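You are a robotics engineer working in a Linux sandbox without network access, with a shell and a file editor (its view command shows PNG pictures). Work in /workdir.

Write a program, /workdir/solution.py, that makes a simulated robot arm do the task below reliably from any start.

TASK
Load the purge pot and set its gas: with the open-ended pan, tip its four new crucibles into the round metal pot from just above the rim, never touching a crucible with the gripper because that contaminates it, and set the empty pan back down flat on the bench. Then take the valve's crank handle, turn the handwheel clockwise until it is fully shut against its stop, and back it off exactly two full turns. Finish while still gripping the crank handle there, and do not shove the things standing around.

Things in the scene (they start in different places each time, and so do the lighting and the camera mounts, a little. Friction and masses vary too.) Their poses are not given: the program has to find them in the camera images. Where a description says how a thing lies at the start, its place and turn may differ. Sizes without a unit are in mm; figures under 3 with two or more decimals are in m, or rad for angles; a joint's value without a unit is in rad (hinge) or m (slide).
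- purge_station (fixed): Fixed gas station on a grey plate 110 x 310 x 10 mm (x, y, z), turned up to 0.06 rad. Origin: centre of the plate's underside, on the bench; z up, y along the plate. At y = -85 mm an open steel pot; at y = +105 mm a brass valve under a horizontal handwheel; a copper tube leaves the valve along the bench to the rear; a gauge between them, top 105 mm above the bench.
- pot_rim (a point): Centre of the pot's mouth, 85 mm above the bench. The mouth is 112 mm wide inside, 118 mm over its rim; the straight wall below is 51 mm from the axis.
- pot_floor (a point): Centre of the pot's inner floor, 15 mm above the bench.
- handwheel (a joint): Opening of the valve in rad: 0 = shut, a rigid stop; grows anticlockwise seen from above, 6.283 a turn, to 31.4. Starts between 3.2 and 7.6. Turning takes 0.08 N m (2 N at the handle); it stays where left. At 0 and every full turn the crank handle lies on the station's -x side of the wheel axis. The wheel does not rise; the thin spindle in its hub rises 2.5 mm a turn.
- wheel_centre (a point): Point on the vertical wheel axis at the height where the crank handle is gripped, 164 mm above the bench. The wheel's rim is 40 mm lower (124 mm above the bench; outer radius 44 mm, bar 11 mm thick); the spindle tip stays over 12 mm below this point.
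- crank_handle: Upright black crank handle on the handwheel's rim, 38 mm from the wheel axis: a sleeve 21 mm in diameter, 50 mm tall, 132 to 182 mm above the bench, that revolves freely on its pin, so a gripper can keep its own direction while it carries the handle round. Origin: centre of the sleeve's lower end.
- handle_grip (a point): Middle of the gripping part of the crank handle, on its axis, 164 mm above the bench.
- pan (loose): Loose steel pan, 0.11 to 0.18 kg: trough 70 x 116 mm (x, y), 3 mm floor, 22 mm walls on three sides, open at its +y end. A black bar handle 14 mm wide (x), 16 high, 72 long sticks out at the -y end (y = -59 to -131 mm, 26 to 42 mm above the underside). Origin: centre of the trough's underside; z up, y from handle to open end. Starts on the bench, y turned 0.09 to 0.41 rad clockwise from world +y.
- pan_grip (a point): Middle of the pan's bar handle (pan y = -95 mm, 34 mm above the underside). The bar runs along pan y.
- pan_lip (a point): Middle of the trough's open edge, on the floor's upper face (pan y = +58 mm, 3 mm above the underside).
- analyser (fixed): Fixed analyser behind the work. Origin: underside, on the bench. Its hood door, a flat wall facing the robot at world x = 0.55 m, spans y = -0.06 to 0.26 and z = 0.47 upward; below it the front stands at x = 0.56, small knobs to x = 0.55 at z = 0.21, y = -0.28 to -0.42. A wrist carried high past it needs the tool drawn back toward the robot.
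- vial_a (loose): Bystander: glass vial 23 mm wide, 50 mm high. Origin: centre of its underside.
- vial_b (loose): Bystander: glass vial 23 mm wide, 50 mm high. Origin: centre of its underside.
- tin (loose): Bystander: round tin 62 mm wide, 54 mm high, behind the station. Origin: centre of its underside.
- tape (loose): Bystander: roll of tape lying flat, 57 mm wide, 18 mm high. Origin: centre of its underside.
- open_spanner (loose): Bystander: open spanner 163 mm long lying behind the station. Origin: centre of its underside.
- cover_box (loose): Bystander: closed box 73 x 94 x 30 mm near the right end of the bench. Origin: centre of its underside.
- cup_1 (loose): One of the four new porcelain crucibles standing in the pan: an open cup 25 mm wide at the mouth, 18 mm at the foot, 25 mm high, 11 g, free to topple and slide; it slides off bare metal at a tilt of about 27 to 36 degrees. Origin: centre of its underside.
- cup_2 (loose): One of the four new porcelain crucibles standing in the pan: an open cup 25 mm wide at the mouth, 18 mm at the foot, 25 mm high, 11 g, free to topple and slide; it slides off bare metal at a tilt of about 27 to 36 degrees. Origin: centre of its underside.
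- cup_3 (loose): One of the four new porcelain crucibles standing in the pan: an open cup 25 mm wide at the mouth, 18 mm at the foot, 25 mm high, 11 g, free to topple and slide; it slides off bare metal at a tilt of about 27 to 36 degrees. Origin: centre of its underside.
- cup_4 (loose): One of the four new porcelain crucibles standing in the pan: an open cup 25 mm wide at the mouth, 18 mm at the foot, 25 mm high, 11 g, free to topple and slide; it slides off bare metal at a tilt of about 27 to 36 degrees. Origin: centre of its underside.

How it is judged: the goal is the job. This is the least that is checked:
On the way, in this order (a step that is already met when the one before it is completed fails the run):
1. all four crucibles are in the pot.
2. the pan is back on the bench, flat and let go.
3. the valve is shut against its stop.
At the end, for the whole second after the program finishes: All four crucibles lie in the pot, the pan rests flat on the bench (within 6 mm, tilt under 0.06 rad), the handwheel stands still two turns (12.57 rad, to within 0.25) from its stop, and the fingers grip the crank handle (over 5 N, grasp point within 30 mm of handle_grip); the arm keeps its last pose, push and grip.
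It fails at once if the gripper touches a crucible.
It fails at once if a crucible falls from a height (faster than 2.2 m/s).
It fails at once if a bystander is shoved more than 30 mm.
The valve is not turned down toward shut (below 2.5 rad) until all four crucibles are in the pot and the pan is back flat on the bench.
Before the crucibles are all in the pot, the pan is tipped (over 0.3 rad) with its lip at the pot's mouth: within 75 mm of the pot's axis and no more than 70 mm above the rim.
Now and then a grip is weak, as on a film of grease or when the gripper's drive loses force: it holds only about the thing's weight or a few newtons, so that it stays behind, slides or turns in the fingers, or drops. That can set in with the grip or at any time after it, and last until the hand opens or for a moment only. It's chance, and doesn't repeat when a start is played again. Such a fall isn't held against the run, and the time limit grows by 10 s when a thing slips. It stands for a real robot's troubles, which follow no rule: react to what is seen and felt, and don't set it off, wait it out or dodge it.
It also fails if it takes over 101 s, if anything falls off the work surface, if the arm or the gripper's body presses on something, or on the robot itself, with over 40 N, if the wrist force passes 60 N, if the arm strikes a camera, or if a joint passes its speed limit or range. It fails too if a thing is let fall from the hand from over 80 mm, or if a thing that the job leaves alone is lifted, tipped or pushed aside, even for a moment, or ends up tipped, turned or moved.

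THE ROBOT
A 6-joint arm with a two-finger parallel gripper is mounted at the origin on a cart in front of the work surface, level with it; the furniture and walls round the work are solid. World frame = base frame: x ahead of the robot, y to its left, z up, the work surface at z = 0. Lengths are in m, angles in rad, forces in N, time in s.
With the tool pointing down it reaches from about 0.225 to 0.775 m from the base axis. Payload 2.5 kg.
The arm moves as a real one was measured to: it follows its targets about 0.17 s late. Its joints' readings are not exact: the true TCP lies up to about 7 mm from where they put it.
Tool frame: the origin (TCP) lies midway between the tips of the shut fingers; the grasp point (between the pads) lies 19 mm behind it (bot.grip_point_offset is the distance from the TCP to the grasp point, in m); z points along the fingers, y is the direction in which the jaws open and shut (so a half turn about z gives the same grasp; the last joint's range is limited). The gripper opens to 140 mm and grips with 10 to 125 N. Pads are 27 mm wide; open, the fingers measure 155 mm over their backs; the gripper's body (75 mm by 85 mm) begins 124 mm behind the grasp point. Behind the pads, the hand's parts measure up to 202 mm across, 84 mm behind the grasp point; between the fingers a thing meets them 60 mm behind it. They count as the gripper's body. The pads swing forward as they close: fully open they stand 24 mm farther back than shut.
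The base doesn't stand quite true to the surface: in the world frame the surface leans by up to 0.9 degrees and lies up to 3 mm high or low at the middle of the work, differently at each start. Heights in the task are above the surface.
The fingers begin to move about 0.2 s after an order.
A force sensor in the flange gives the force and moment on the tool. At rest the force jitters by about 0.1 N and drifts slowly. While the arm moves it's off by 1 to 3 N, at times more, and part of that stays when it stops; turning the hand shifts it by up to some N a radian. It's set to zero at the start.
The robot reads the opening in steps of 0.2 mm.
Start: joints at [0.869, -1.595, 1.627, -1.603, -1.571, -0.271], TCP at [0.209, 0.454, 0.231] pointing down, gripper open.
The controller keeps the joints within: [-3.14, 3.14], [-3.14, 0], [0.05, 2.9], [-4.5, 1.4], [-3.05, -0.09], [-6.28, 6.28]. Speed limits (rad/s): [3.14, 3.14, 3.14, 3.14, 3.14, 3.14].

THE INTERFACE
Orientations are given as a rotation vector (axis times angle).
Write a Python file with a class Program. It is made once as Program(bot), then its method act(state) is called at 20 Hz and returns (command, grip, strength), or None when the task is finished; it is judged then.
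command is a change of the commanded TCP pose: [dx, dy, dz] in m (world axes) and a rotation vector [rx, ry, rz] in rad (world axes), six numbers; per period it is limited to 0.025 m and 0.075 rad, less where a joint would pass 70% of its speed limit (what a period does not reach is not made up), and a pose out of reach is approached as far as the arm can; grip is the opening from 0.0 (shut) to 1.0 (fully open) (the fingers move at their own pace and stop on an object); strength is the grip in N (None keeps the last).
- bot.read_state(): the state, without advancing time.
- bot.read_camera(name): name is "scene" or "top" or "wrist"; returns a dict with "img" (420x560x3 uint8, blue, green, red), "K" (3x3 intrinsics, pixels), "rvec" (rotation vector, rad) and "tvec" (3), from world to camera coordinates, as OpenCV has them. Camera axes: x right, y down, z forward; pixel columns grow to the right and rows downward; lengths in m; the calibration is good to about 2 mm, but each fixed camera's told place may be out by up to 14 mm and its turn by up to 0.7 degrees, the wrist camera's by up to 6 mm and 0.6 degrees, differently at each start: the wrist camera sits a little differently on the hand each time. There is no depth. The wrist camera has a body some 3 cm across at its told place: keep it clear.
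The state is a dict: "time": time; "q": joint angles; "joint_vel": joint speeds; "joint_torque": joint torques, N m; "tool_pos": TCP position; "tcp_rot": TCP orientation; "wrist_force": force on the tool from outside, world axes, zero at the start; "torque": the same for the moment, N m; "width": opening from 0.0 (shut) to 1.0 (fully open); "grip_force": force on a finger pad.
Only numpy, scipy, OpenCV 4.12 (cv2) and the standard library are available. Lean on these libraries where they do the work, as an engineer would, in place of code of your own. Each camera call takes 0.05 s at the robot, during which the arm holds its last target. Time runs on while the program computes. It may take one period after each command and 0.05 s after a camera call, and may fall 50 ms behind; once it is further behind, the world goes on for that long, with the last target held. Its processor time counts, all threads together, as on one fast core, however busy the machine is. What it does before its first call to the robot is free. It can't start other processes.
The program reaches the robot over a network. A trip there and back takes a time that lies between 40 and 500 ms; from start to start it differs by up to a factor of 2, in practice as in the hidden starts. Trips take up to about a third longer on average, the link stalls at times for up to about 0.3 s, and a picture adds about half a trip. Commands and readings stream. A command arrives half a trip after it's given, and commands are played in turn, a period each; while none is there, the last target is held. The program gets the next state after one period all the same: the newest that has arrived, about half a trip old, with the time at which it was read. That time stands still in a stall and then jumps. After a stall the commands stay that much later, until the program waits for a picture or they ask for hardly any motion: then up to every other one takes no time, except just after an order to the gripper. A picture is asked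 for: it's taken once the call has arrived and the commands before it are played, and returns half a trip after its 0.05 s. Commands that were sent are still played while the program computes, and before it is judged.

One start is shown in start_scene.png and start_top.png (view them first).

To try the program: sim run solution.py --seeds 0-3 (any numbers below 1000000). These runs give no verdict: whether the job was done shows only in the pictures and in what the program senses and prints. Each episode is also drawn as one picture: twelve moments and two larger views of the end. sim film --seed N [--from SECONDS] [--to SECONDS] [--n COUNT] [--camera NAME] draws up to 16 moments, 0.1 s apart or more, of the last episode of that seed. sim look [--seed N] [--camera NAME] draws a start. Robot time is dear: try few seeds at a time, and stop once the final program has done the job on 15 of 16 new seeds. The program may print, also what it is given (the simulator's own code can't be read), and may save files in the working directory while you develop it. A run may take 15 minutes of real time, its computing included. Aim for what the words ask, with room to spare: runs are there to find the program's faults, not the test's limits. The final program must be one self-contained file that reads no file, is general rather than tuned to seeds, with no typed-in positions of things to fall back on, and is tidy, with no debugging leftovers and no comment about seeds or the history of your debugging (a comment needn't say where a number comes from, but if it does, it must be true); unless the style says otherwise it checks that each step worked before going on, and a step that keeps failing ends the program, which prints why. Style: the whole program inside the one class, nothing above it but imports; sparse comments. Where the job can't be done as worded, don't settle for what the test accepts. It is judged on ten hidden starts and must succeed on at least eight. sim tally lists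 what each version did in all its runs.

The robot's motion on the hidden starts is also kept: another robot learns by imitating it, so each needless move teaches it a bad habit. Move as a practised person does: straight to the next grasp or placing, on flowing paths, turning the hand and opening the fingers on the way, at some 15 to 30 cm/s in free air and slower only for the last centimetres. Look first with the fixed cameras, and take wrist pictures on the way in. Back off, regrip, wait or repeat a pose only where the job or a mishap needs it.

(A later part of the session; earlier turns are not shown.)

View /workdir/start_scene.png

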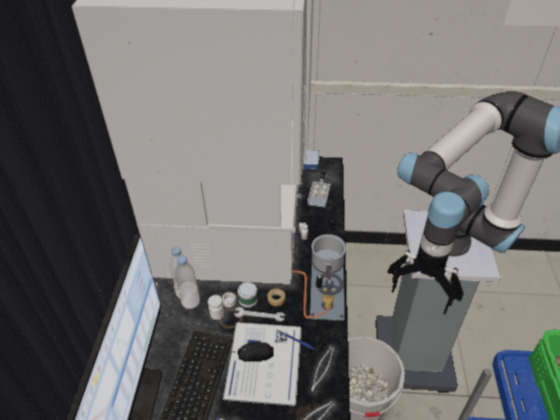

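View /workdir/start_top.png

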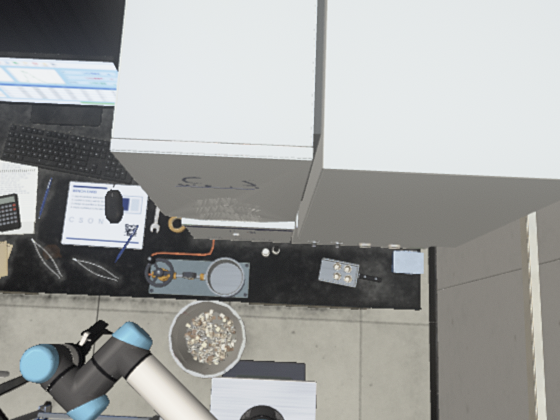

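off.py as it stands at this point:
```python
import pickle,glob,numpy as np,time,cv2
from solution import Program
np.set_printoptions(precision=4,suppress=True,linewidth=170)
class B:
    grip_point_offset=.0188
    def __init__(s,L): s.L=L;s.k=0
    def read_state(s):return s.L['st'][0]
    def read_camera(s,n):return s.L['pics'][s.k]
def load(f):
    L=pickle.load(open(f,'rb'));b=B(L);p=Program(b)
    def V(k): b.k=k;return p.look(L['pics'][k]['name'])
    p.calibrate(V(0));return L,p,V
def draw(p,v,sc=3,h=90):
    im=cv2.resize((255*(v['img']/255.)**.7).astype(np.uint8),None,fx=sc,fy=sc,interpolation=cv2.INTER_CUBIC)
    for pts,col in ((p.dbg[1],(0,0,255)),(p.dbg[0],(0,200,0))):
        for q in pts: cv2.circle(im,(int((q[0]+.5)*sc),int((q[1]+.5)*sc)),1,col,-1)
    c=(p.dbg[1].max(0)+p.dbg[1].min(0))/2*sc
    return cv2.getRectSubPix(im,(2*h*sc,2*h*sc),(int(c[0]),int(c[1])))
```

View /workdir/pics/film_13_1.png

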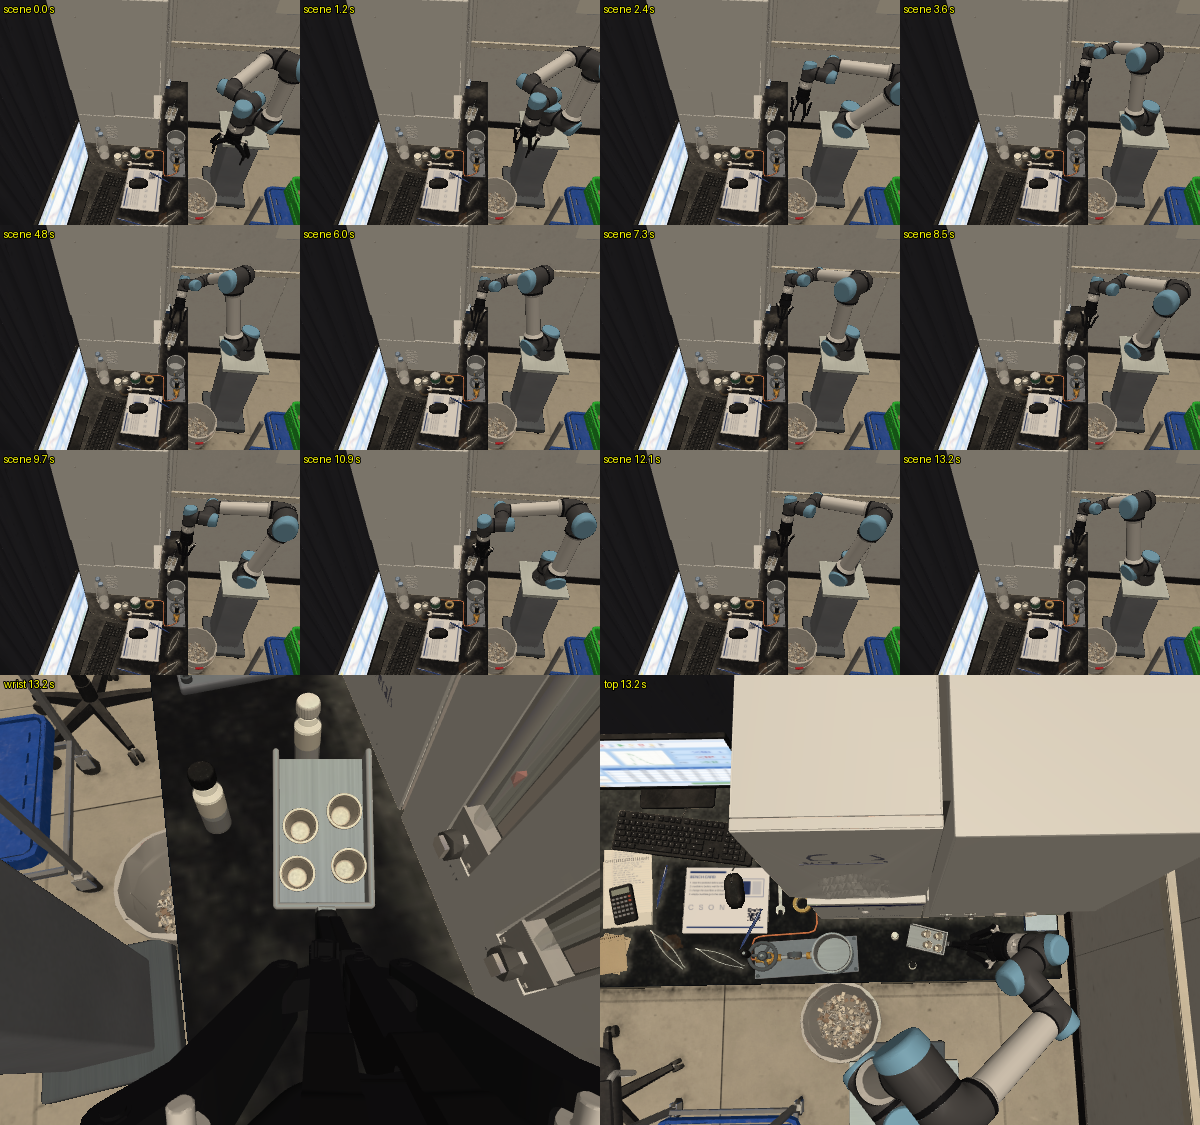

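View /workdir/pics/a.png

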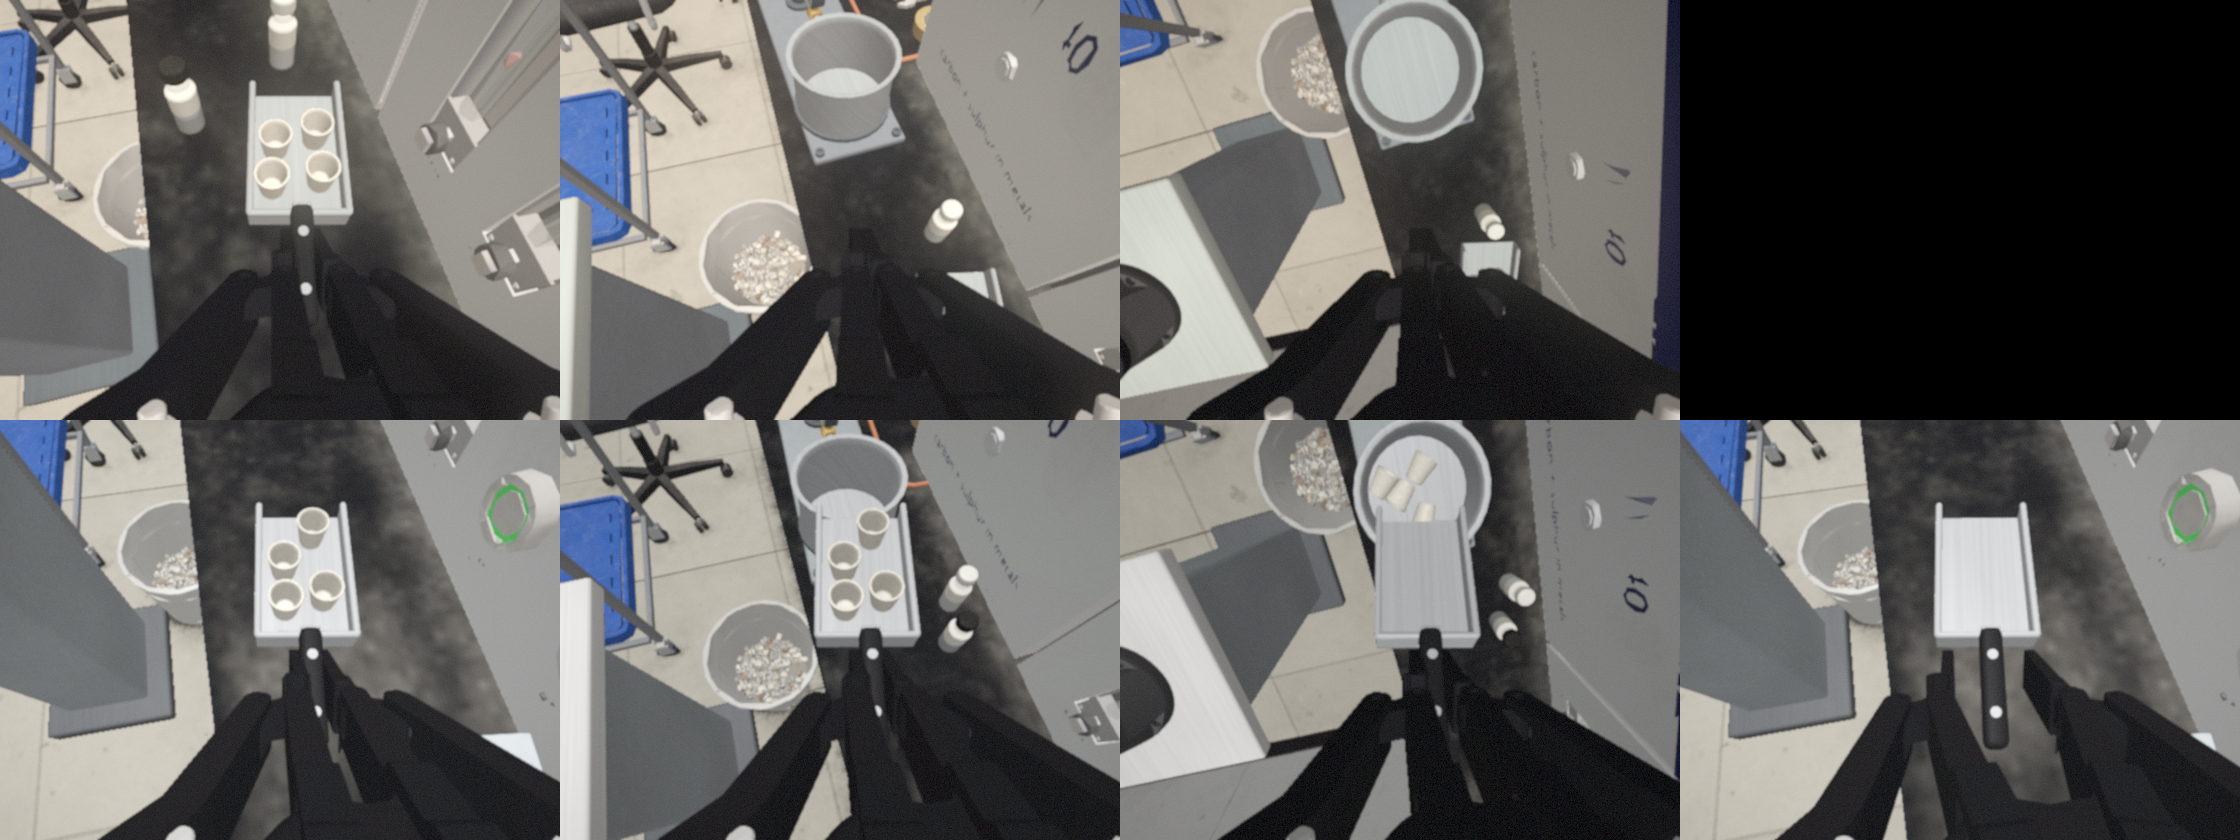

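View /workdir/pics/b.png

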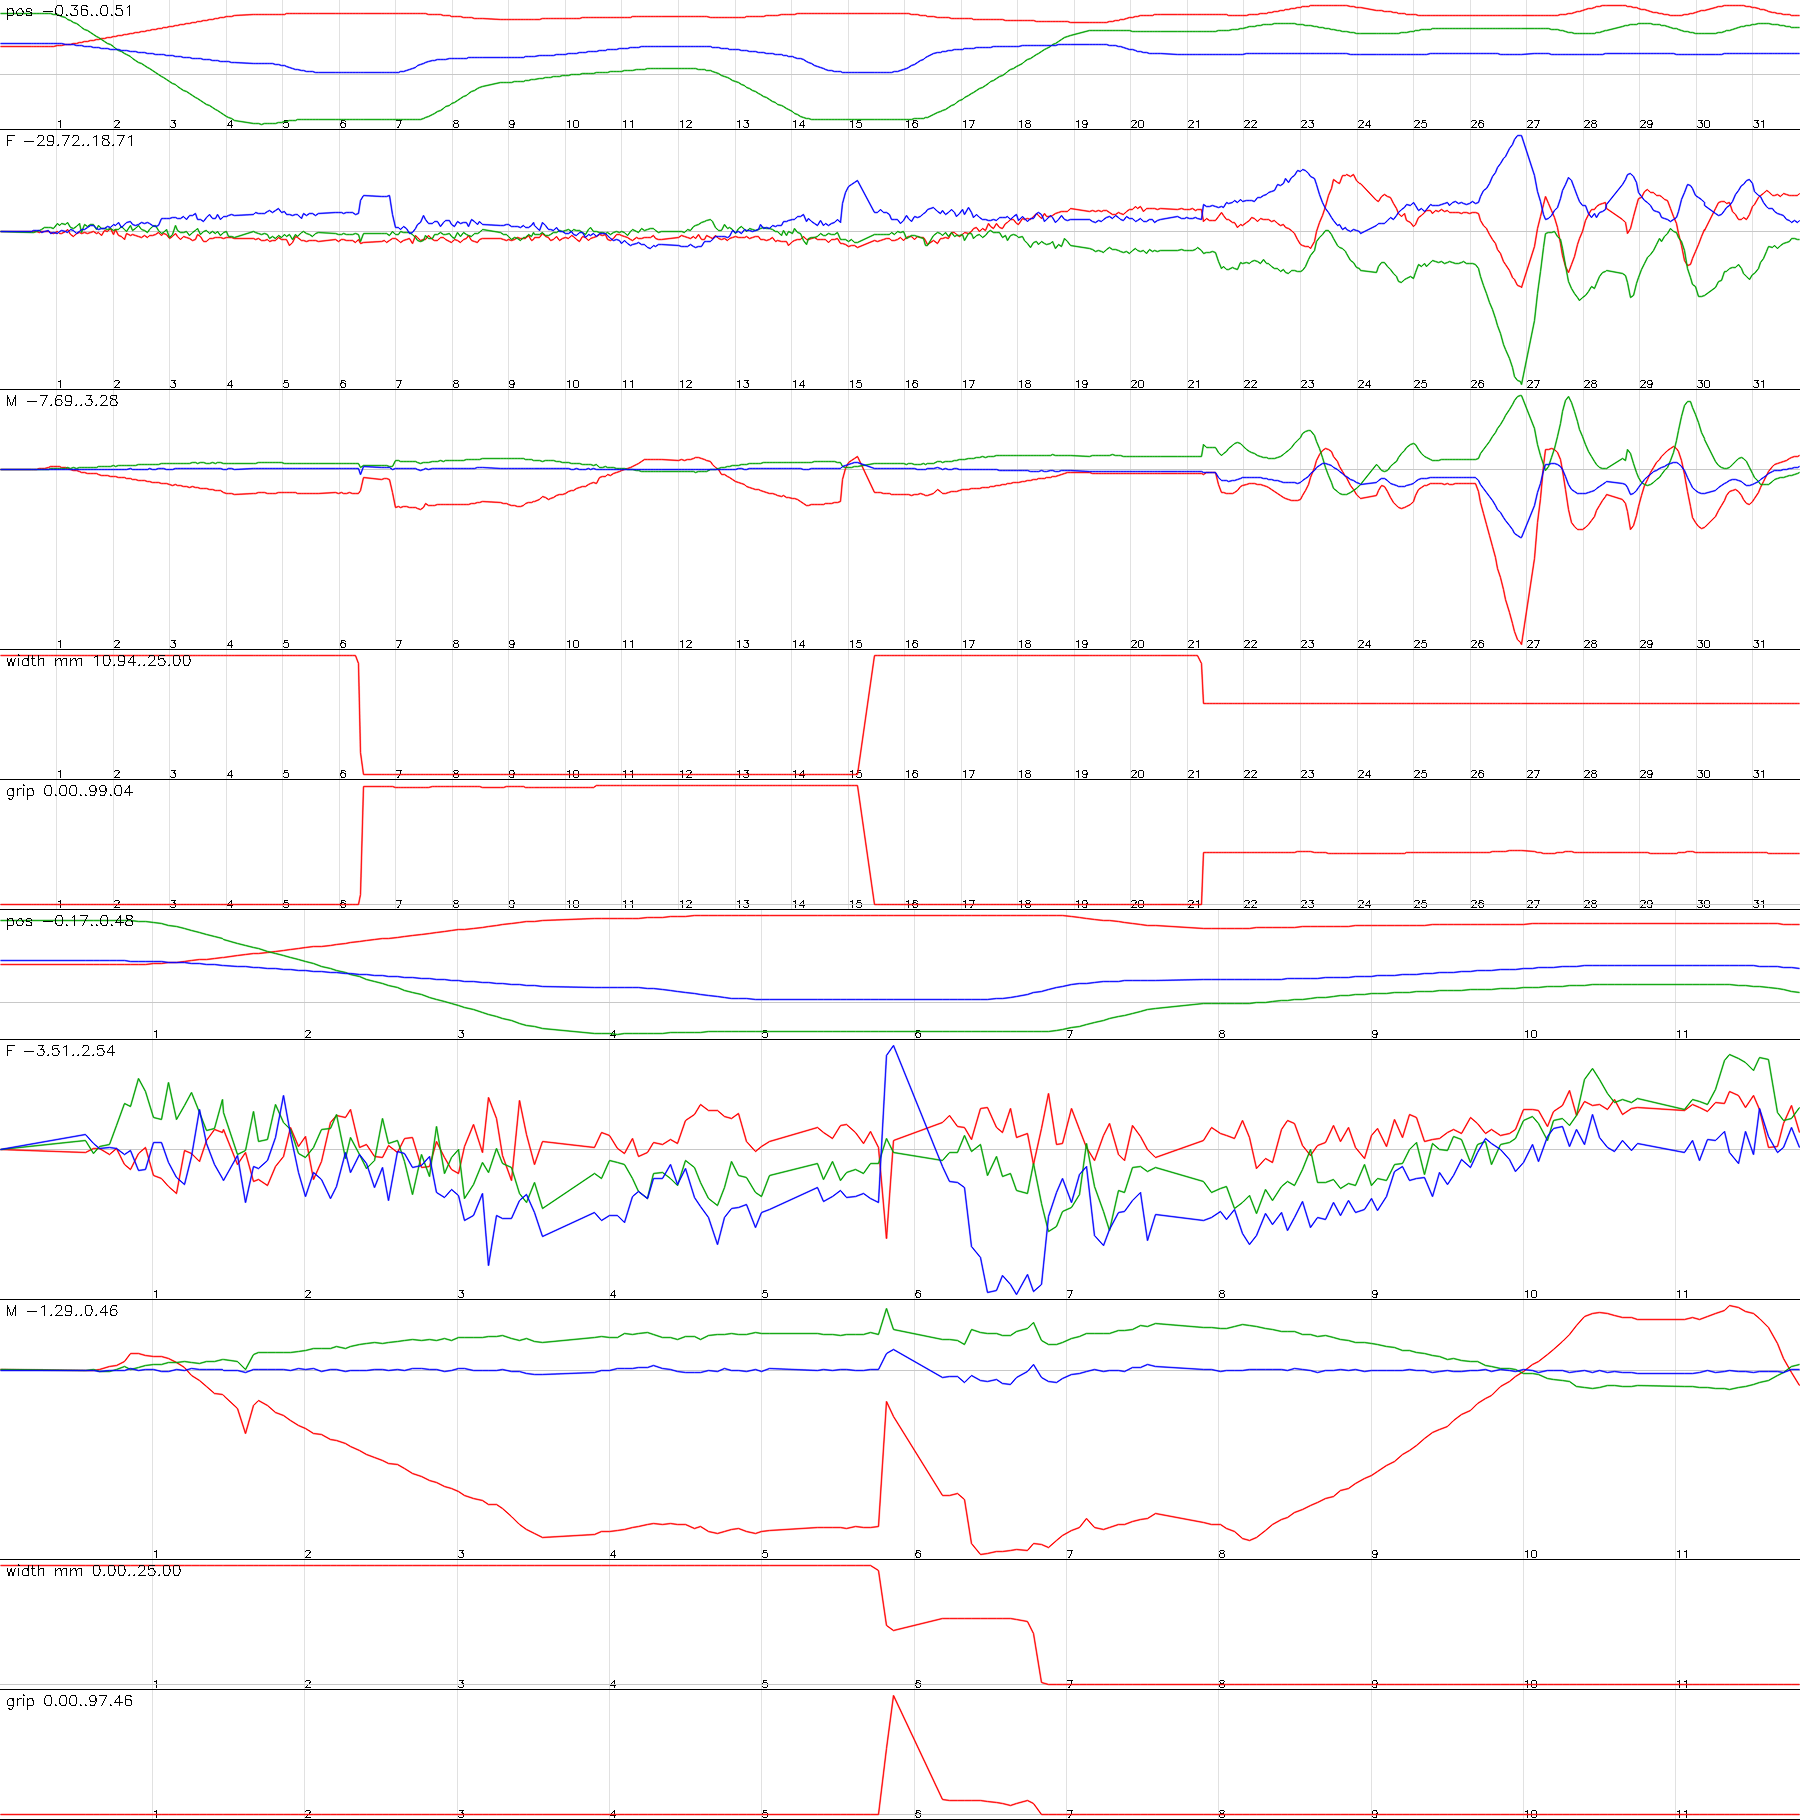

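```bash
cd /workdir; cat > dump.py <<'E'
import sys,pickle,numpy as np
np.set_printoptions(precision=3,suppress=True,linewidth=200,floatmode='fixed')
L=pickle.load(open(sys.argv[1],'rb'))
for s,c in zip(L['st'],L['cmd']):
    if float(sys.argv[2])<=s['time']<=float(sys.argv[3]): print('%.2f'%s['time'],c[5:8],'%.2f'%c[4],s['tool_pos'],s['wrist_force'].round(1),s['torque'],'%.1f %.1f'%(s['width']*140,s['grip_force']),c[8:])
E
python3 dump.py d/p2_19714058.pkl 5.4 7.1; echo; python3 dump.py d/p2_19714153.pkl 6.1 8.6; sim film --seed 1 --from 6.2 --to 7.3 --n 12 --camera wrist
```

```text
5.41 [ 0.485 -0.160  0.016] 0.60 [ 0.485 -0.160  0.016] [ 0.400 -0.700 -1.300] [-1.111  0.257  0.010] 50.4 0.0 [  0.000 100.000]
5.47 [ 0.485 -0.160  0.016] 0.60 [ 0.485 -0.160  0.016] [ 0.300 -0.300 -1.100] [-1.105  0.253  0.002] 50.4 0.0 [  0.000 100.000]
5.52 [ 0.485 -0.160  0.016] 0.60 [ 0.485 -0.160  0.016] [ 0.600 -0.800 -1.000] [-1.105  0.249  0.007] 50.4 0.0 [  0.000 100.000]
5.56 [ 0.485 -0.160  0.016] 0.60 [ 0.485 -0.160  0.016] [ 0.600 -0.500 -1.200] [-1.112  0.257  0.004] 50.4 0.0 [  0.000 100.000]
5.62 [ 0.485 -0.160  0.016] 0.60 [ 0.485 -0.160  0.016] [ 0.400 -0.500 -1.100] [-1.104  0.253  0.002] 50.4 0.0 [  0.000 100.000]
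5.67 [ 0.485 -0.160  0.016] 0.60 [ 0.485 -0.160  0.016] [ 0.100 -0.600 -1.100] [-1.110  0.255  0.003] 48.1 0.0 [  0.000 100.000]
5.72 [ 0.485 -0.160  0.016] 0.60 [ 0.485 -0.160  0.016] [ 0.400 -0.300 -1.200] [-1.105  0.269  0.010] 36.4 0.0 [  0.000 100.000]
5.77 [ 0.485 -0.160  0.016] 0.60 [ 0.485 -0.160  0.016] [ 0.100 -0.300 -1.300] [-1.100  0.257  0.009] 23.9 0.0 [  0.000 100.000]
5.82 [ 0.485 -0.160  0.016] 0.60 [ 0.485 -0.160  0.016] [-2.200  0.300  2.300] [-0.218  0.438  0.118] 12.3 54.0 [  0.000 100.000]
5.87 [ 0.485 -0.160  0.017] 0.60 [ 0.485 -0.160  0.016] [ 0.200 -0.100  2.500] [-0.325  0.289  0.148] 11.3 97.5 [  0.000 100.000]
6.18 [ 0.485 -0.160  0.019] 0.60 [ 0.485 -0.160  0.016] [ 0.600 -0.300 -0.400] [-0.885  0.216 -0.048] 13.7 11.8 [  0.000 100.000]
6.23 [ 0.485 -0.160  0.023] 0.60 [ 0.485 -0.160  0.016] [ 0.800 -0.100 -0.800] [-0.883  0.219 -0.043] 13.7 11.4 [  0.000 100.000]
6.28 [ 0.485 -0.160  0.028] 0.60 [ 0.485 -0.160  0.016] [ 0.600 -0.100 -0.800] [-0.870  0.212 -0.040] 13.7 11.3 [  0.000 100.000]
6.33 [ 0.485 -0.160  0.034] 0.60 [ 0.485 -0.160  0.016] [ 0.500  0.300 -0.900] [-0.913  0.185 -0.085] 13.7 11.3 [  0.000 100.000]
6.38 [ 0.485 -0.160  0.042] 0.60 [ 0.485 -0.160  0.016] [ 0.200 -0.100 -2.400] [-1.218  0.287 -0.032] 13.7 11.1 [  0.000 100.000]
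6.43 [ 0.485 -0.160  0.052] 0.60 [ 0.485 -0.160  0.017] [ 1.000  0.100 -2.600] [-1.295  0.267 -0.068] 13.7 10.9 [  0.000 100.000]
6.48 [ 0.485 -0.160  0.062] 0.60 [ 0.485 -0.160  0.019] [ 1.000 -0.600 -3.500] [-1.290  0.259 -0.077] 13.7 10.4 [  0.000 100.000]
6.54 [ 0.485 -0.160  0.074] 0.60 [ 0.485 -0.160  0.022] [ 0.500 -0.200 -3.400] [-1.281  0.261 -0.064] 13.7 9.4 [  0.000 100.000]
6.58 [ 0.484 -0.159  0.086] 0.60 [ 0.485 -0.160  0.025] [ 0.400 -0.700 -3.100] [-1.281  0.249 -0.092] 13.7 8.5 [  0.000 100.000]
6.63 [ 0.481 -0.152  0.096] 0.60 [ 0.485 -0.160  0.030] [ 1.000 -0.600 -3.300] [-1.270  0.246 -0.096] 13.7 7.3 [  0.000 100.000]
6.67 [ 0.477 -0.143  0.102] 0.60 [ 0.485 -0.160  0.036] [ 0.300 -1.000 -3.500] [-1.266  0.275 -0.053] 13.5 8.6 [  0.000 100.000]
6.74 [ 0.472 -0.132  0.106] 0.60 [ 0.485 -0.160  0.046] [ 0.400 -1.100 -3.000] [-1.272  0.297 -0.004] 13.2 10.9 [  0.000 100.000]
6.78 [ 0.467 -0.122  0.110] 0.60 [ 0.485 -0.160  0.054] [-0.400 -0.300 -3.500] [-1.224  0.341  0.044] 10.6 8.5 [  0.000 100.000]
6.83 [ 0.462 -0.111  0.113] 0.60 [ 0.485 -0.160  0.065] [ 0.500 -1.300 -3.300] [-1.228  0.213 -0.047] 0.3 0.0 [  0.000 100.000]
6.88 [ 0.457 -0.100  0.115] 0.60 [ 0.484 -0.158  0.075] [ 1.400 -2.000 -1.600] [-1.247  0.181 -0.077] 0.0 0.0 [  0.000 100.000]
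6.93 [ 0.452 -0.089  0.117] 0.60 [ 0.482 -0.154  0.085] [ 0.100 -1.900 -1.000] [-1.197  0.184 -0.083] 0.0 0.0 [  0.000 100.000]
6.97 [ 0.447 -0.078  0.119] 0.60 [ 0.480 -0.149  0.092] [ 0.200 -1.500 -0.700] [-1.163  0.195 -0.060] 0.0 0.0 [  0.000 100.000]
7.03 [ 0.442 -0.067  0.120] 0.60 [ 0.475 -0.139  0.099] [ 1.000 -1.400 -1.300] [-1.132  0.228 -0.029] 0.0 0.0 [  0.000 100.000]
7.08 [ 0.436 -0.056  0.122] 0.60 [ 0.471 -0.130  0.105] [ 0.500 -1.100 -0.600] [-1.107  0.241 -0.019] 0.0 0.0 [  0.000 100.000]

6.13 [ 0.451 -0.331  0.017] 0.60 [ 0.451 -0.331  0.017] [-1.800 -0.600  3.600] [-1.047  0.256  0.052] 50.4 0.0 [  0.000 100.000]
6.18 [ 0.451 -0.331  0.017] 0.60 [ 0.451 -0.331  0.017] [-1.800 -0.600  3.600] [-1.038  0.258  0.046] 50.4 0.0 [  0.000 100.000]
6.23 [ 0.451 -0.331  0.017] 0.60 [ 0.451 -0.331  0.017] [-1.800 -0.500  3.700] [-1.046  0.262  0.040] 48.1 0.0 [  0.000 100.000]
6.28 [ 0.451 -0.331  0.017] 0.60 [ 0.451 -0.330  0.017] [-2.100 -0.500  3.300] [-1.040  0.256  0.041] 36.4 0.0 [  0.000 100.000]
6.33 [ 0.451 -0.331  0.017] 0.60 [ 0.451 -0.331  0.017] [-1.600 -0.700  3.400] [-1.052  0.264  0.050] 23.9 0.0 [  0.000 100.000]
6.38 [ 0.451 -0.331  0.017] 0.60 [ 0.451 -0.331  0.017] [-2.300 -2.000  5.900] [-0.946  0.097 -0.213] 13.5 7.8 [  0.000 100.000]
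6.43 [ 0.451 -0.331  0.018] 0.60 [ 0.451 -0.331  0.017] [-2.100 -0.500  6.900] [-0.353  0.167  0.107] 10.9 97.8 [  0.000 100.000]
6.74 [ 0.451 -0.331  0.020] 0.60 [ 0.451 -0.330  0.017] [-2.100 -0.400  6.800] [-0.423  0.163  0.094] 10.9 97.8 [  0.000 100.000]
6.79 [ 0.451 -0.331  0.024] 0.60 [ 0.451 -0.331  0.017] [-1.900 -0.500  6.800] [-0.410  0.185  0.081] 10.9 97.8 [  0.000 100.000]
6.84 [ 0.451 -0.331  0.029] 0.60 [ 0.451 -0.331  0.017] [-2.200 -0.400  6.700] [-0.406  0.177  0.088] 10.9 97.8 [  0.000 100.000]
6.89 [ 0.451 -0.331  0.035] 0.60 [ 0.451 -0.331  0.017] [-1.800 -0.800  6.900] [-0.452  0.148  0.076] 10.9 97.8 [  0.000 100.000]
6.94 [ 0.451 -0.331  0.044] 0.60 [ 0.451 -0.330  0.017] [-1.400 -0.100  3.300] [-1.007  0.135  0.000] 10.9 97.5 [  0.000 100.000]
6.99 [ 0.451 -0.331  0.053] 0.60 [ 0.451 -0.330  0.018] [-1.500 -0.600  0.800] [-1.684  0.376  0.057] 10.9 97.4 [  0.000 100.000]
7.04 [ 0.451 -0.331  0.064] 0.60 [ 0.451 -0.330  0.019] [-1.800 -0.600  0.700] [-1.643  0.377  0.047] 10.9 97.4 [  0.000 100.000]
7.09 [ 0.451 -0.331  0.077] 0.60 [ 0.451 -0.330  0.022] [-2.200 -0.100  0.400] [-1.658  0.371  0.042] 10.9 97.4 [  0.000 100.000]
7.14 [ 0.450 -0.328  0.088] 0.60 [ 0.451 -0.330  0.026] [-1.800 -0.300  0.900] [-1.649  0.362  0.050] 10.9 97.4 [  0.000 100.000]
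7.19 [ 0.449 -0.318  0.096] 0.60 [ 0.451 -0.330  0.031] [-1.600 -0.300  0.600] [-1.653  0.364  0.040] 10.9 97.4 [  0.000 100.000]
7.24 [ 0.447 -0.307  0.100] 0.60 [ 0.451 -0.330  0.038] [-1.400 -0.200 -0.500] [-1.669  0.359  0.044] 10.9 97.4 [  0.000 100.000]
7.29 [ 0.445 -0.295  0.104] 0.60 [ 0.451 -0.331  0.046] [-2.400 -0.600 -0.300] [-1.668  0.357  0.046] 10.9 97.4 [  0.000 100.000]
7.34 [ 0.443 -0.283  0.107] 0.60 [ 0.451 -0.331  0.056] [-0.900 -1.300  0.500] [-1.674  0.359  0.033] 10.9 97.4 [  0.000 100.000]
7.38 [ 0.441 -0.271  0.109] 0.60 [ 0.451 -0.330  0.065] [-1.300 -1.800  1.200] [-1.729  0.303 -0.003] 10.9 97.3 [  0.000 100.000]
7.44 [ 0.439 -0.259  0.111] 0.60 [ 0.450 -0.328  0.077] [-1.900 -2.000  1.700] [-1.756  0.283 -0.027] 10.9 97.3 [  0.000 100.000]
7.49 [ 0.437 -0.247  0.113] 0.60 [ 0.449 -0.322  0.085] [-1.700 -1.800  3.000] [-1.663  0.293 -0.006] 10.9 97.4 [  0.000 100.000]
7.53 [ 0.435 -0.235  0.115] 0.60 [ 0.448 -0.315  0.091] [-1.500 -0.800  2.200] [-1.506  0.326  0.028] 10.9 97.4 [  0.000 100.000]
7.58 [ 0.433 -0.223  0.116] 0.60 [ 0.447 -0.306  0.097] [-0.800 -1.500  1.600] [-1.597  0.320  0.015] 10.9 97.4 [  0.000 100.000]
7.64 [ 0.431 -0.211  0.117] 0.60 [ 0.445 -0.295  0.102] [-1.600 -1.400  1.600] [-1.579  0.338  0.024] 10.9 97.4 [  0.000 100.000]
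7.69 [ 0.429 -0.199  0.118] 0.60 [ 0.443 -0.284  0.105] [-1.800 -0.700  1.900] [-1.572  0.351  0.044] 10.9 97.4 [  0.000 100.000]
7.74 [ 0.427 -0.186  0.120] 0.60 [ 0.441 -0.272  0.108] [-1.900 -0.600  1.800] [-1.565  0.363  0.035] 10.9 97.4 [  0.000 100.000]
7.78 [ 0.425 -0.174  0.121] 0.60 [ 0.440 -0.262  0.110] [-1.300 -0.300  1.000] [-1.553  0.371  0.029] 10.9 97.4 [  0.000 100.000]
7.84 [ 0.423 -0.162  0.121] 0.60 [ 0.438 -0.248  0.113] [-1.200 -0.700  1.700] [-1.556  0.371  0.036] 10.9 97.4 [  0.000 100.000]
7.88 [ 0.421 -0.150  0.122] 0.60 [ 0.436 -0.238  0.114] [-1.600 -0.600  2.100] [-1.535  0.381  0.041] 10.9 97.4 [  0.000 100.000]
7.94 [ 0.419 -0.138  0.123] 0.60 [ 0.434 -0.224  0.116] [-2.000 -0.500  2.000] [-1.557  0.389  0.041] 10.9 97.4 [  0.000 100.000]
7.98 [ 0.417 -0.125  0.124] 0.60 [ 0.432 -0.214  0.117] [-2.200 -1.100  1.300] [-1.543  0.391  0.044] 10.9 97.4 [  0.000 100.000]
8.03 [ 0.415 -0.113  0.124] 0.60 [ 0.430 -0.202  0.118] [-1.600 -1.300  1.000] [-1.548  0.387  0.046] 10.9 97.4 [  0.000 100.000]
8.09 [ 0.413 -0.101  0.125] 0.60 [ 0.428 -0.188  0.120] [-1.700 -0.300  1.800] [-1.537  0.391  0.048] 10.9 97.4 [  0.000 100.000]
8.14 [ 0.412 -0.090  0.126] 0.60 [ 0.426 -0.176  0.121] [-2.100 -1.100  1.600] [-1.541  0.414  0.041] 10.9 97.4 [  0.000 100.000]
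8.19 [ 0.410 -0.081  0.126] 0.60 [ 0.424 -0.163  0.122] [-1.500 -0.200  1.700] [-1.552  0.410  0.047] 10.9 97.4 [  0.000 100.000]
8.24 [ 0.409 -0.073  0.126] 0.60 [ 0.422 -0.151  0.122] [-1.400 -0.700  1.700] [-1.552  0.423  0.052] 10.9 97.4 [  0.000 100.000]
8.29 [ 0.408 -0.066  0.127] 0.60 [ 0.420 -0.139  0.123] [-0.900 -0.800  1.000] [-1.553  0.429  0.042] 10.9 97.4 [  0.000 100.000]
8.34 [ 0.407 -0.061  0.127] 0.60 [ 0.418 -0.127  0.124] [-1.800 -1.000  2.300] [-1.520  0.426  0.045] 10.9 97.4 [  0.000 100.000]
8.38 [ 0.406 -0.058  0.127] 0.60 [ 0.416 -0.117  0.124] [-1.900 -0.500  1.900] [-1.493  0.437  0.054] 10.9 97.4 [  0.000 100.000]
8.44 [ 0.406 -0.056  0.127] 0.60 [ 0.414 -0.104  0.125] [-2.200 -0.400  1.300] [-1.451  0.459  0.067] 10.9 97.4 [  0.000 100.000]
8.48 [ 0.406 -0.055  0.127] 0.60 [ 0.412 -0.095  0.126] [-1.600 -0.300  1.900] [-1.436  0.452  0.073] 10.9 97.4 [  0.000 100.000]
8.54 [ 0.406 -0.054  0.127] 0.60 [ 0.411 -0.084  0.126] [-1.400  0.300  1.300] [-1.412  0.462  0.066] 10.9 97.4 [  0.000 100.000]
picture: /workdir/pics/part_0_1.png
```

View /workdir/pics/part_0_1.png

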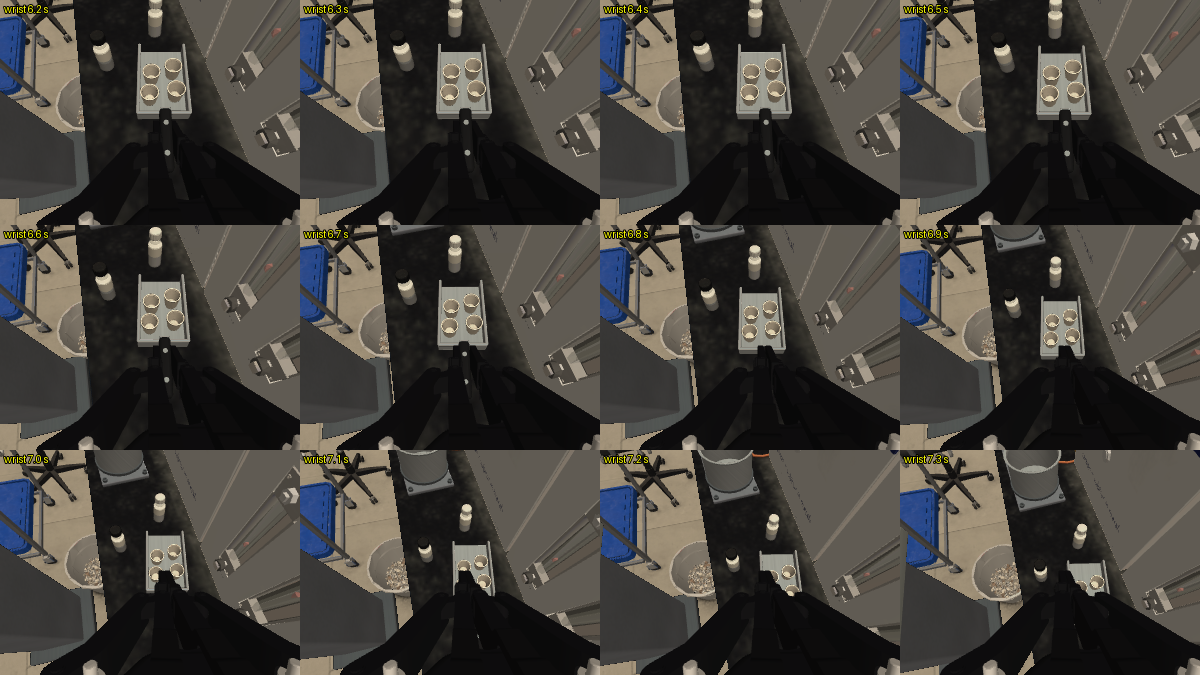

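```bash
cd /workdir; cat > t6.py <<'E'
from off import *
ims=[]
for f,ks in (('d/p2_19714153.pkl',(4,5,6,7,10)),('d/p2_19714058.pkl',(2,3,4,5,6))):
    L,p,V=load(f);r=[];r2=[]
    for k in ks:
        a=V(k)['img'][0:300,190:410];b=cv2.GaussianBlur(a.astype(np.float32),(0,0),1.2)
        w=np.log((b[...,2]+b[...,1]+20)/2/(b[...,0]+10));r.append(a);r2.append(cv2.cvtColor(np.clip(128+w*700,0,255).astype(np.uint8),cv2.COLOR_GRAY2BGR))
    ims+=[np.hstack(r),np.hstack(r2)]
cv2.imwrite('pics/a.png',cv2.resize(np.vstack(ims),None,fx=1.4,fy=1.4))
L=pickle.load(open('d/p2_19714153.pkl','rb'))
c=np.array([.4681,.3378]);from scipy.spatial.transform import Rotation as Ro
f0=None
for s,cm in list(zip(L['st'],L['cmd']))[::3]:
    if s['time']>20.9:
        f0=s['wrist_force'] if f0 is None else f0
        g=s['tool_pos']-Ro.from_rotvec(s['tcp_rot']).apply([0,0,.0188]);d=g[:2]-c;r=np.linalg.norm(d);u=d/r;F=s['wrist_force']-f0;e=cm[:2]-c
        print('%.2f r %.1f a %.2f cmd %.2f z %.1f Fr %.1f Ft %.1f Fz %.1f'%(s['time'],r*1e3,np.arctan2(d[1],d[0]),np.arctan2(e[1],e[0]),g[2]*1e3,F[:2]@u,F[1]*u[0]-F[0]*u[1],F[2]))
E
python3 t6.py
```

View /workdir/pics/a.png

```text
cal [ 0.0018 -0.004   0.0013  0.0049  0.0013  0.001 ] 0.8541666666666666
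cal [-0.004  -0.0033  0.0006  0.0087  0.0007  0.0008] 0.875
20.94 r 38.0 a -2.68 cmd -2.68 z 169.3 Fr 0.0 Ft 0.0 Fz 0.0
21.09 r 38.0 a -2.68 cmd -2.68 z 169.3 Fr -0.2 Ft -0.1 Fz -0.0
21.24 r 38.0 a -2.68 cmd -2.68 z 169.3 Fr 0.1 Ft -0.2 Fz -0.1
21.39 r 38.0 a -2.68 cmd -2.82 z 169.4 Fr 2.2 Ft -0.7 Fz 2.4
21.54 r 38.0 a -2.68 cmd -3.07 z 169.4 Fr 2.2 Ft 1.3 Fz 2.2
21.69 r 37.9 a -2.77 cmd 2.88 z 169.4 Fr 3.2 Ft 2.6 Fz 3.0
21.84 r 37.8 a -2.98 cmd 2.58 z 169.4 Fr 3.1 Ft 3.0 Fz 3.4
21.98 r 37.7 a 3.01 cmd 2.28 z 169.5 Fr 2.9 Ft 2.9 Fz 3.4
22.14 r 37.7 a 2.69 cmd 1.98 z 169.6 Fr 0.6 Ft 2.6 Fz 3.5
22.29 r 37.7 a 2.39 cmd 1.68 z 169.8 Fr -0.3 Ft 3.0 Fz 4.2
22.44 r 37.7 a 2.08 cmd 1.38 z 169.9 Fr -1.2 Ft 3.0 Fz 5.0
22.59 r 37.7 a 1.78 cmd 1.08 z 169.9 Fr -2.8 Ft 3.4 Fz 6.6
22.74 r 37.7 a 1.48 cmd 0.78 z 170.0 Fr -4.5 Ft 3.2 Fz 7.8
22.89 r 37.8 a 1.18 cmd 0.48 z 170.0 Fr -5.2 Ft 2.9 Fz 8.4
23.04 r 37.9 a 0.89 cmd 0.18 z 170.0 Fr -7.4 Ft 3.0 Fz 9.5
23.18 r 38.0 a 0.61 cmd -0.12 z 170.0 Fr -6.8 Ft 3.7 Fz 8.2
23.34 r 38.0 a 0.30 cmd -0.42 z 169.9 Fr -1.7 Ft 3.2 Fz 4.6
23.49 r 38.1 a 0.00 cmd -0.72 z 169.8 Fr 2.7 Ft 4.0 Fz 1.1
23.65 r 38.3 a -0.32 cmd -1.02 z 169.7 Fr 4.6 Ft 2.7 Fz -1.3
23.79 r 38.4 a -0.61 cmd -1.32 z 169.6 Fr 5.5 Ft 3.6 Fz -1.8
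23.94 r 38.6 a -0.91 cmd -1.62 z 169.5 Fr 6.0 Ft 3.9 Fz -2.1
24.06 r 38.6 a -1.14 cmd -1.92 z 169.4 Fr 5.5 Ft 2.9 Fz -2.9
24.06 r 38.6 a -1.14 cmd -2.22 z 169.4 Fr 5.5 Ft 2.9 Fz -2.9
24.38 r 38.6 a -1.67 cmd -2.52 z 169.3 Fr 2.8 Ft 1.8 Fz -1.1
24.54 r 38.6 a -1.80 cmd -2.82 z 169.3 Fr 2.4 Ft 3.1 Fz -0.5
24.69 r 38.4 a -2.06 cmd -3.03 z 169.3 Fr 4.3 Ft 2.4 Fz 0.6
24.84 r 38.2 a -2.35 cmd -3.13 z 169.3 Fr 4.6 Ft 3.3 Fz 2.1
24.99 r 38.0 a -2.65 cmd -3.12 z 169.4 Fr 5.5 Ft 3.1 Fz 3.0
25.14 r 37.9 a -2.91 cmd -3.13 z 169.4 Fr 1.9 Ft 2.7 Fz 1.9
25.29 r 37.8 a -3.06 cmd 3.13 z 169.5 Fr 0.5 Ft 2.2 Fz 2.8
25.44 r 37.8 a -3.11 cmd 3.11 z 169.6 Fr 0.5 Ft 2.2 Fz 2.6
25.59 r 37.8 a -3.12 cmd 3.09 z 169.6 Fr 0.4 Ft 2.3 Fz 3.0
25.73 r 37.8 a -3.14 cmd 3.08 z 169.6 Fr 0.7 Ft 2.4 Fz 3.3
25.89 r 37.8 a 3.13 cmd 3.06 z 169.6 Fr 0.6 Ft 2.1 Fz 3.0
26.04 r 37.8 a 3.11 cmd 3.04 z 169.6 Fr 0.6 Ft 2.5 Fz 3.3
26.19 r 37.8 a 3.09 cmd 3.02 z 169.6 Fr 2.1 Ft 5.1 Fz 4.2
26.34 r 37.7 a 3.09 cmd 3.00 z 169.6 Fr 4.3 Ft 10.4 Fz 6.8
26.49 r 37.7 a 3.08 cmd 3.00 z 169.5 Fr 6.8 Ft 15.0 Fz 9.8
26.63 r 37.6 a 3.07 cmd 3.00 z 169.5 Fr 9.5 Ft 19.8 Fz 12.0
26.78 r 37.6 a 3.07 cmd 3.05 z 169.5 Fr 11.9 Ft 25.3 Fz 15.3
26.92 r 37.5 a 3.07 cmd -3.05 z 169.5 Fr 13.2 Ft 27.0 Fz 16.2
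26.92 r 37.5 a 3.07 cmd -2.76 z 169.5 Fr 13.2 Ft 27.0 Fz 16.2
27.24 r 37.8 a 3.09 cmd -2.36 z 169.6 Fr 1.3 Ft 4.2 Fz 3.4
27.39 r 37.8 a -3.12 cmd -1.88 z 169.6 Fr -1.1 Ft -3.5 Fz -0.0
27.54 r 37.9 a -2.89 cmd -1.43 z 169.4 Fr 2.7 Ft -3.6 Fz 2.2
27.69 r 37.8 a -2.53 cmd -0.98 z 169.3 Fr 10.8 Ft -4.0 Fz 6.7
27.84 r 38.1 a -2.07 cmd -0.53 z 169.2 Fr 11.8 Ft -4.1 Fz 5.8
27.98 r 38.4 a -1.64 cmd -0.08 z 169.3 Fr 9.3 Ft -3.7 Fz 2.4
28.14 r 38.5 a -1.17 cmd 0.37 z 169.4 Fr 6.4 Ft -2.7 Fz 0.2
28.29 r 38.5 a -0.73 cmd 0.82 z 169.5 Fr 4.1 Ft -3.1 Fz 1.1
28.42 r 38.3 a -0.35 cmd 1.27 z 169.6 Fr 1.4 Ft -3.5 Fz 2.8
28.42 r 38.3 a -0.35 cmd 1.72 z 169.6 Fr 1.4 Ft -3.5 Fz 2.8
28.74 r 37.9 a 0.62 cmd 2.17 z 169.9 Fr -4.9 Ft -2.4 Fz 7.5
28.89 r 38.0 a 0.96 cmd 2.62 z 170.0 Fr -7.9 Ft -3.8 Fz 8.2
29.03 r 37.7 a 1.35 cmd 3.07 z 170.0 Fr -2.9 Ft -3.0 Fz 4.4
29.19 r 37.6 a 1.82 cmd -2.76 z 170.0 Fr -1.5 Ft -2.9 Fz 2.5
29.34 r 37.6 a 2.27 cmd -2.31 z 169.9 Fr 0.0 Ft -3.6 Fz 1.1
29.48 r 37.6 a 2.70 cmd -1.86 z 169.7 Fr -0.1 Ft -3.7 Fz -0.3
29.65 r 37.7 a -3.09 cmd -1.41 z 169.5 Fr 2.6 Ft -3.7 Fz 0.1
29.79 r 37.8 a -2.66 cmd -0.96 z 169.3 Fr 8.8 Ft -4.7 Fz 5.1
29.94 r 38.0 a -2.20 cmd -0.51 z 169.3 Fr 11.0 Ft -3.8 Fz 5.9
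30.10 r 38.3 a -1.72 cmd -0.06 z 169.2 Fr 9.6 Ft -4.0 Fz 3.6
30.15 r 38.4 a -1.57 cmd 0.39 z 169.3 Fr 8.8 Ft -4.1 Fz 2.5
30.39 r 38.5 a -0.86 cmd 0.84 z 169.5 Fr 5.4 Ft -3.0 Fz 0.5
30.54 r 38.4 a -0.41 cmd 1.29 z 169.6 Fr 2.7 Ft -3.2 Fz 2.2
30.69 r 38.1 a 0.04 cmd 1.74 z 169.7 Fr -1.1 Ft -3.1 Fz 4.7
30.84 r 37.9 a 0.49 cmd 2.19 z 169.9 Fr -3.5 Ft -3.1 Fz 6.6
30.99 r 37.8 a 0.93 cmd 2.58 z 170.0 Fr -3.4 Ft -3.1 Fz 6.8
31.14 r 37.6 a 1.38 cmd 2.85 z 170.0 Fr -1.7 Ft -3.0 Fz 4.2
31.28 r 37.6 a 1.81 cmd 3.03 z 170.0 Fr -0.0 Ft -3.5 Fz 2.0
31.43 r 37.6 a 2.25 cmd 3.11 z 169.9 Fr -1.4 Ft -2.4 Fz 1.0
31.59 r 37.7 a 2.63 cmd 3.11 z 169.7 Fr -1.7 Ft -2.7 Fz -0.3
31.74 r 37.8 a 2.88 cmd 3.11 z 169.6 Fr -2.0 Ft -3.0 Fz -0.4
31.82 r 37.8 a 2.97 cmd 3.11 z 169.6 Fr -2.6 Ft -2.7 Fz -0.3
```

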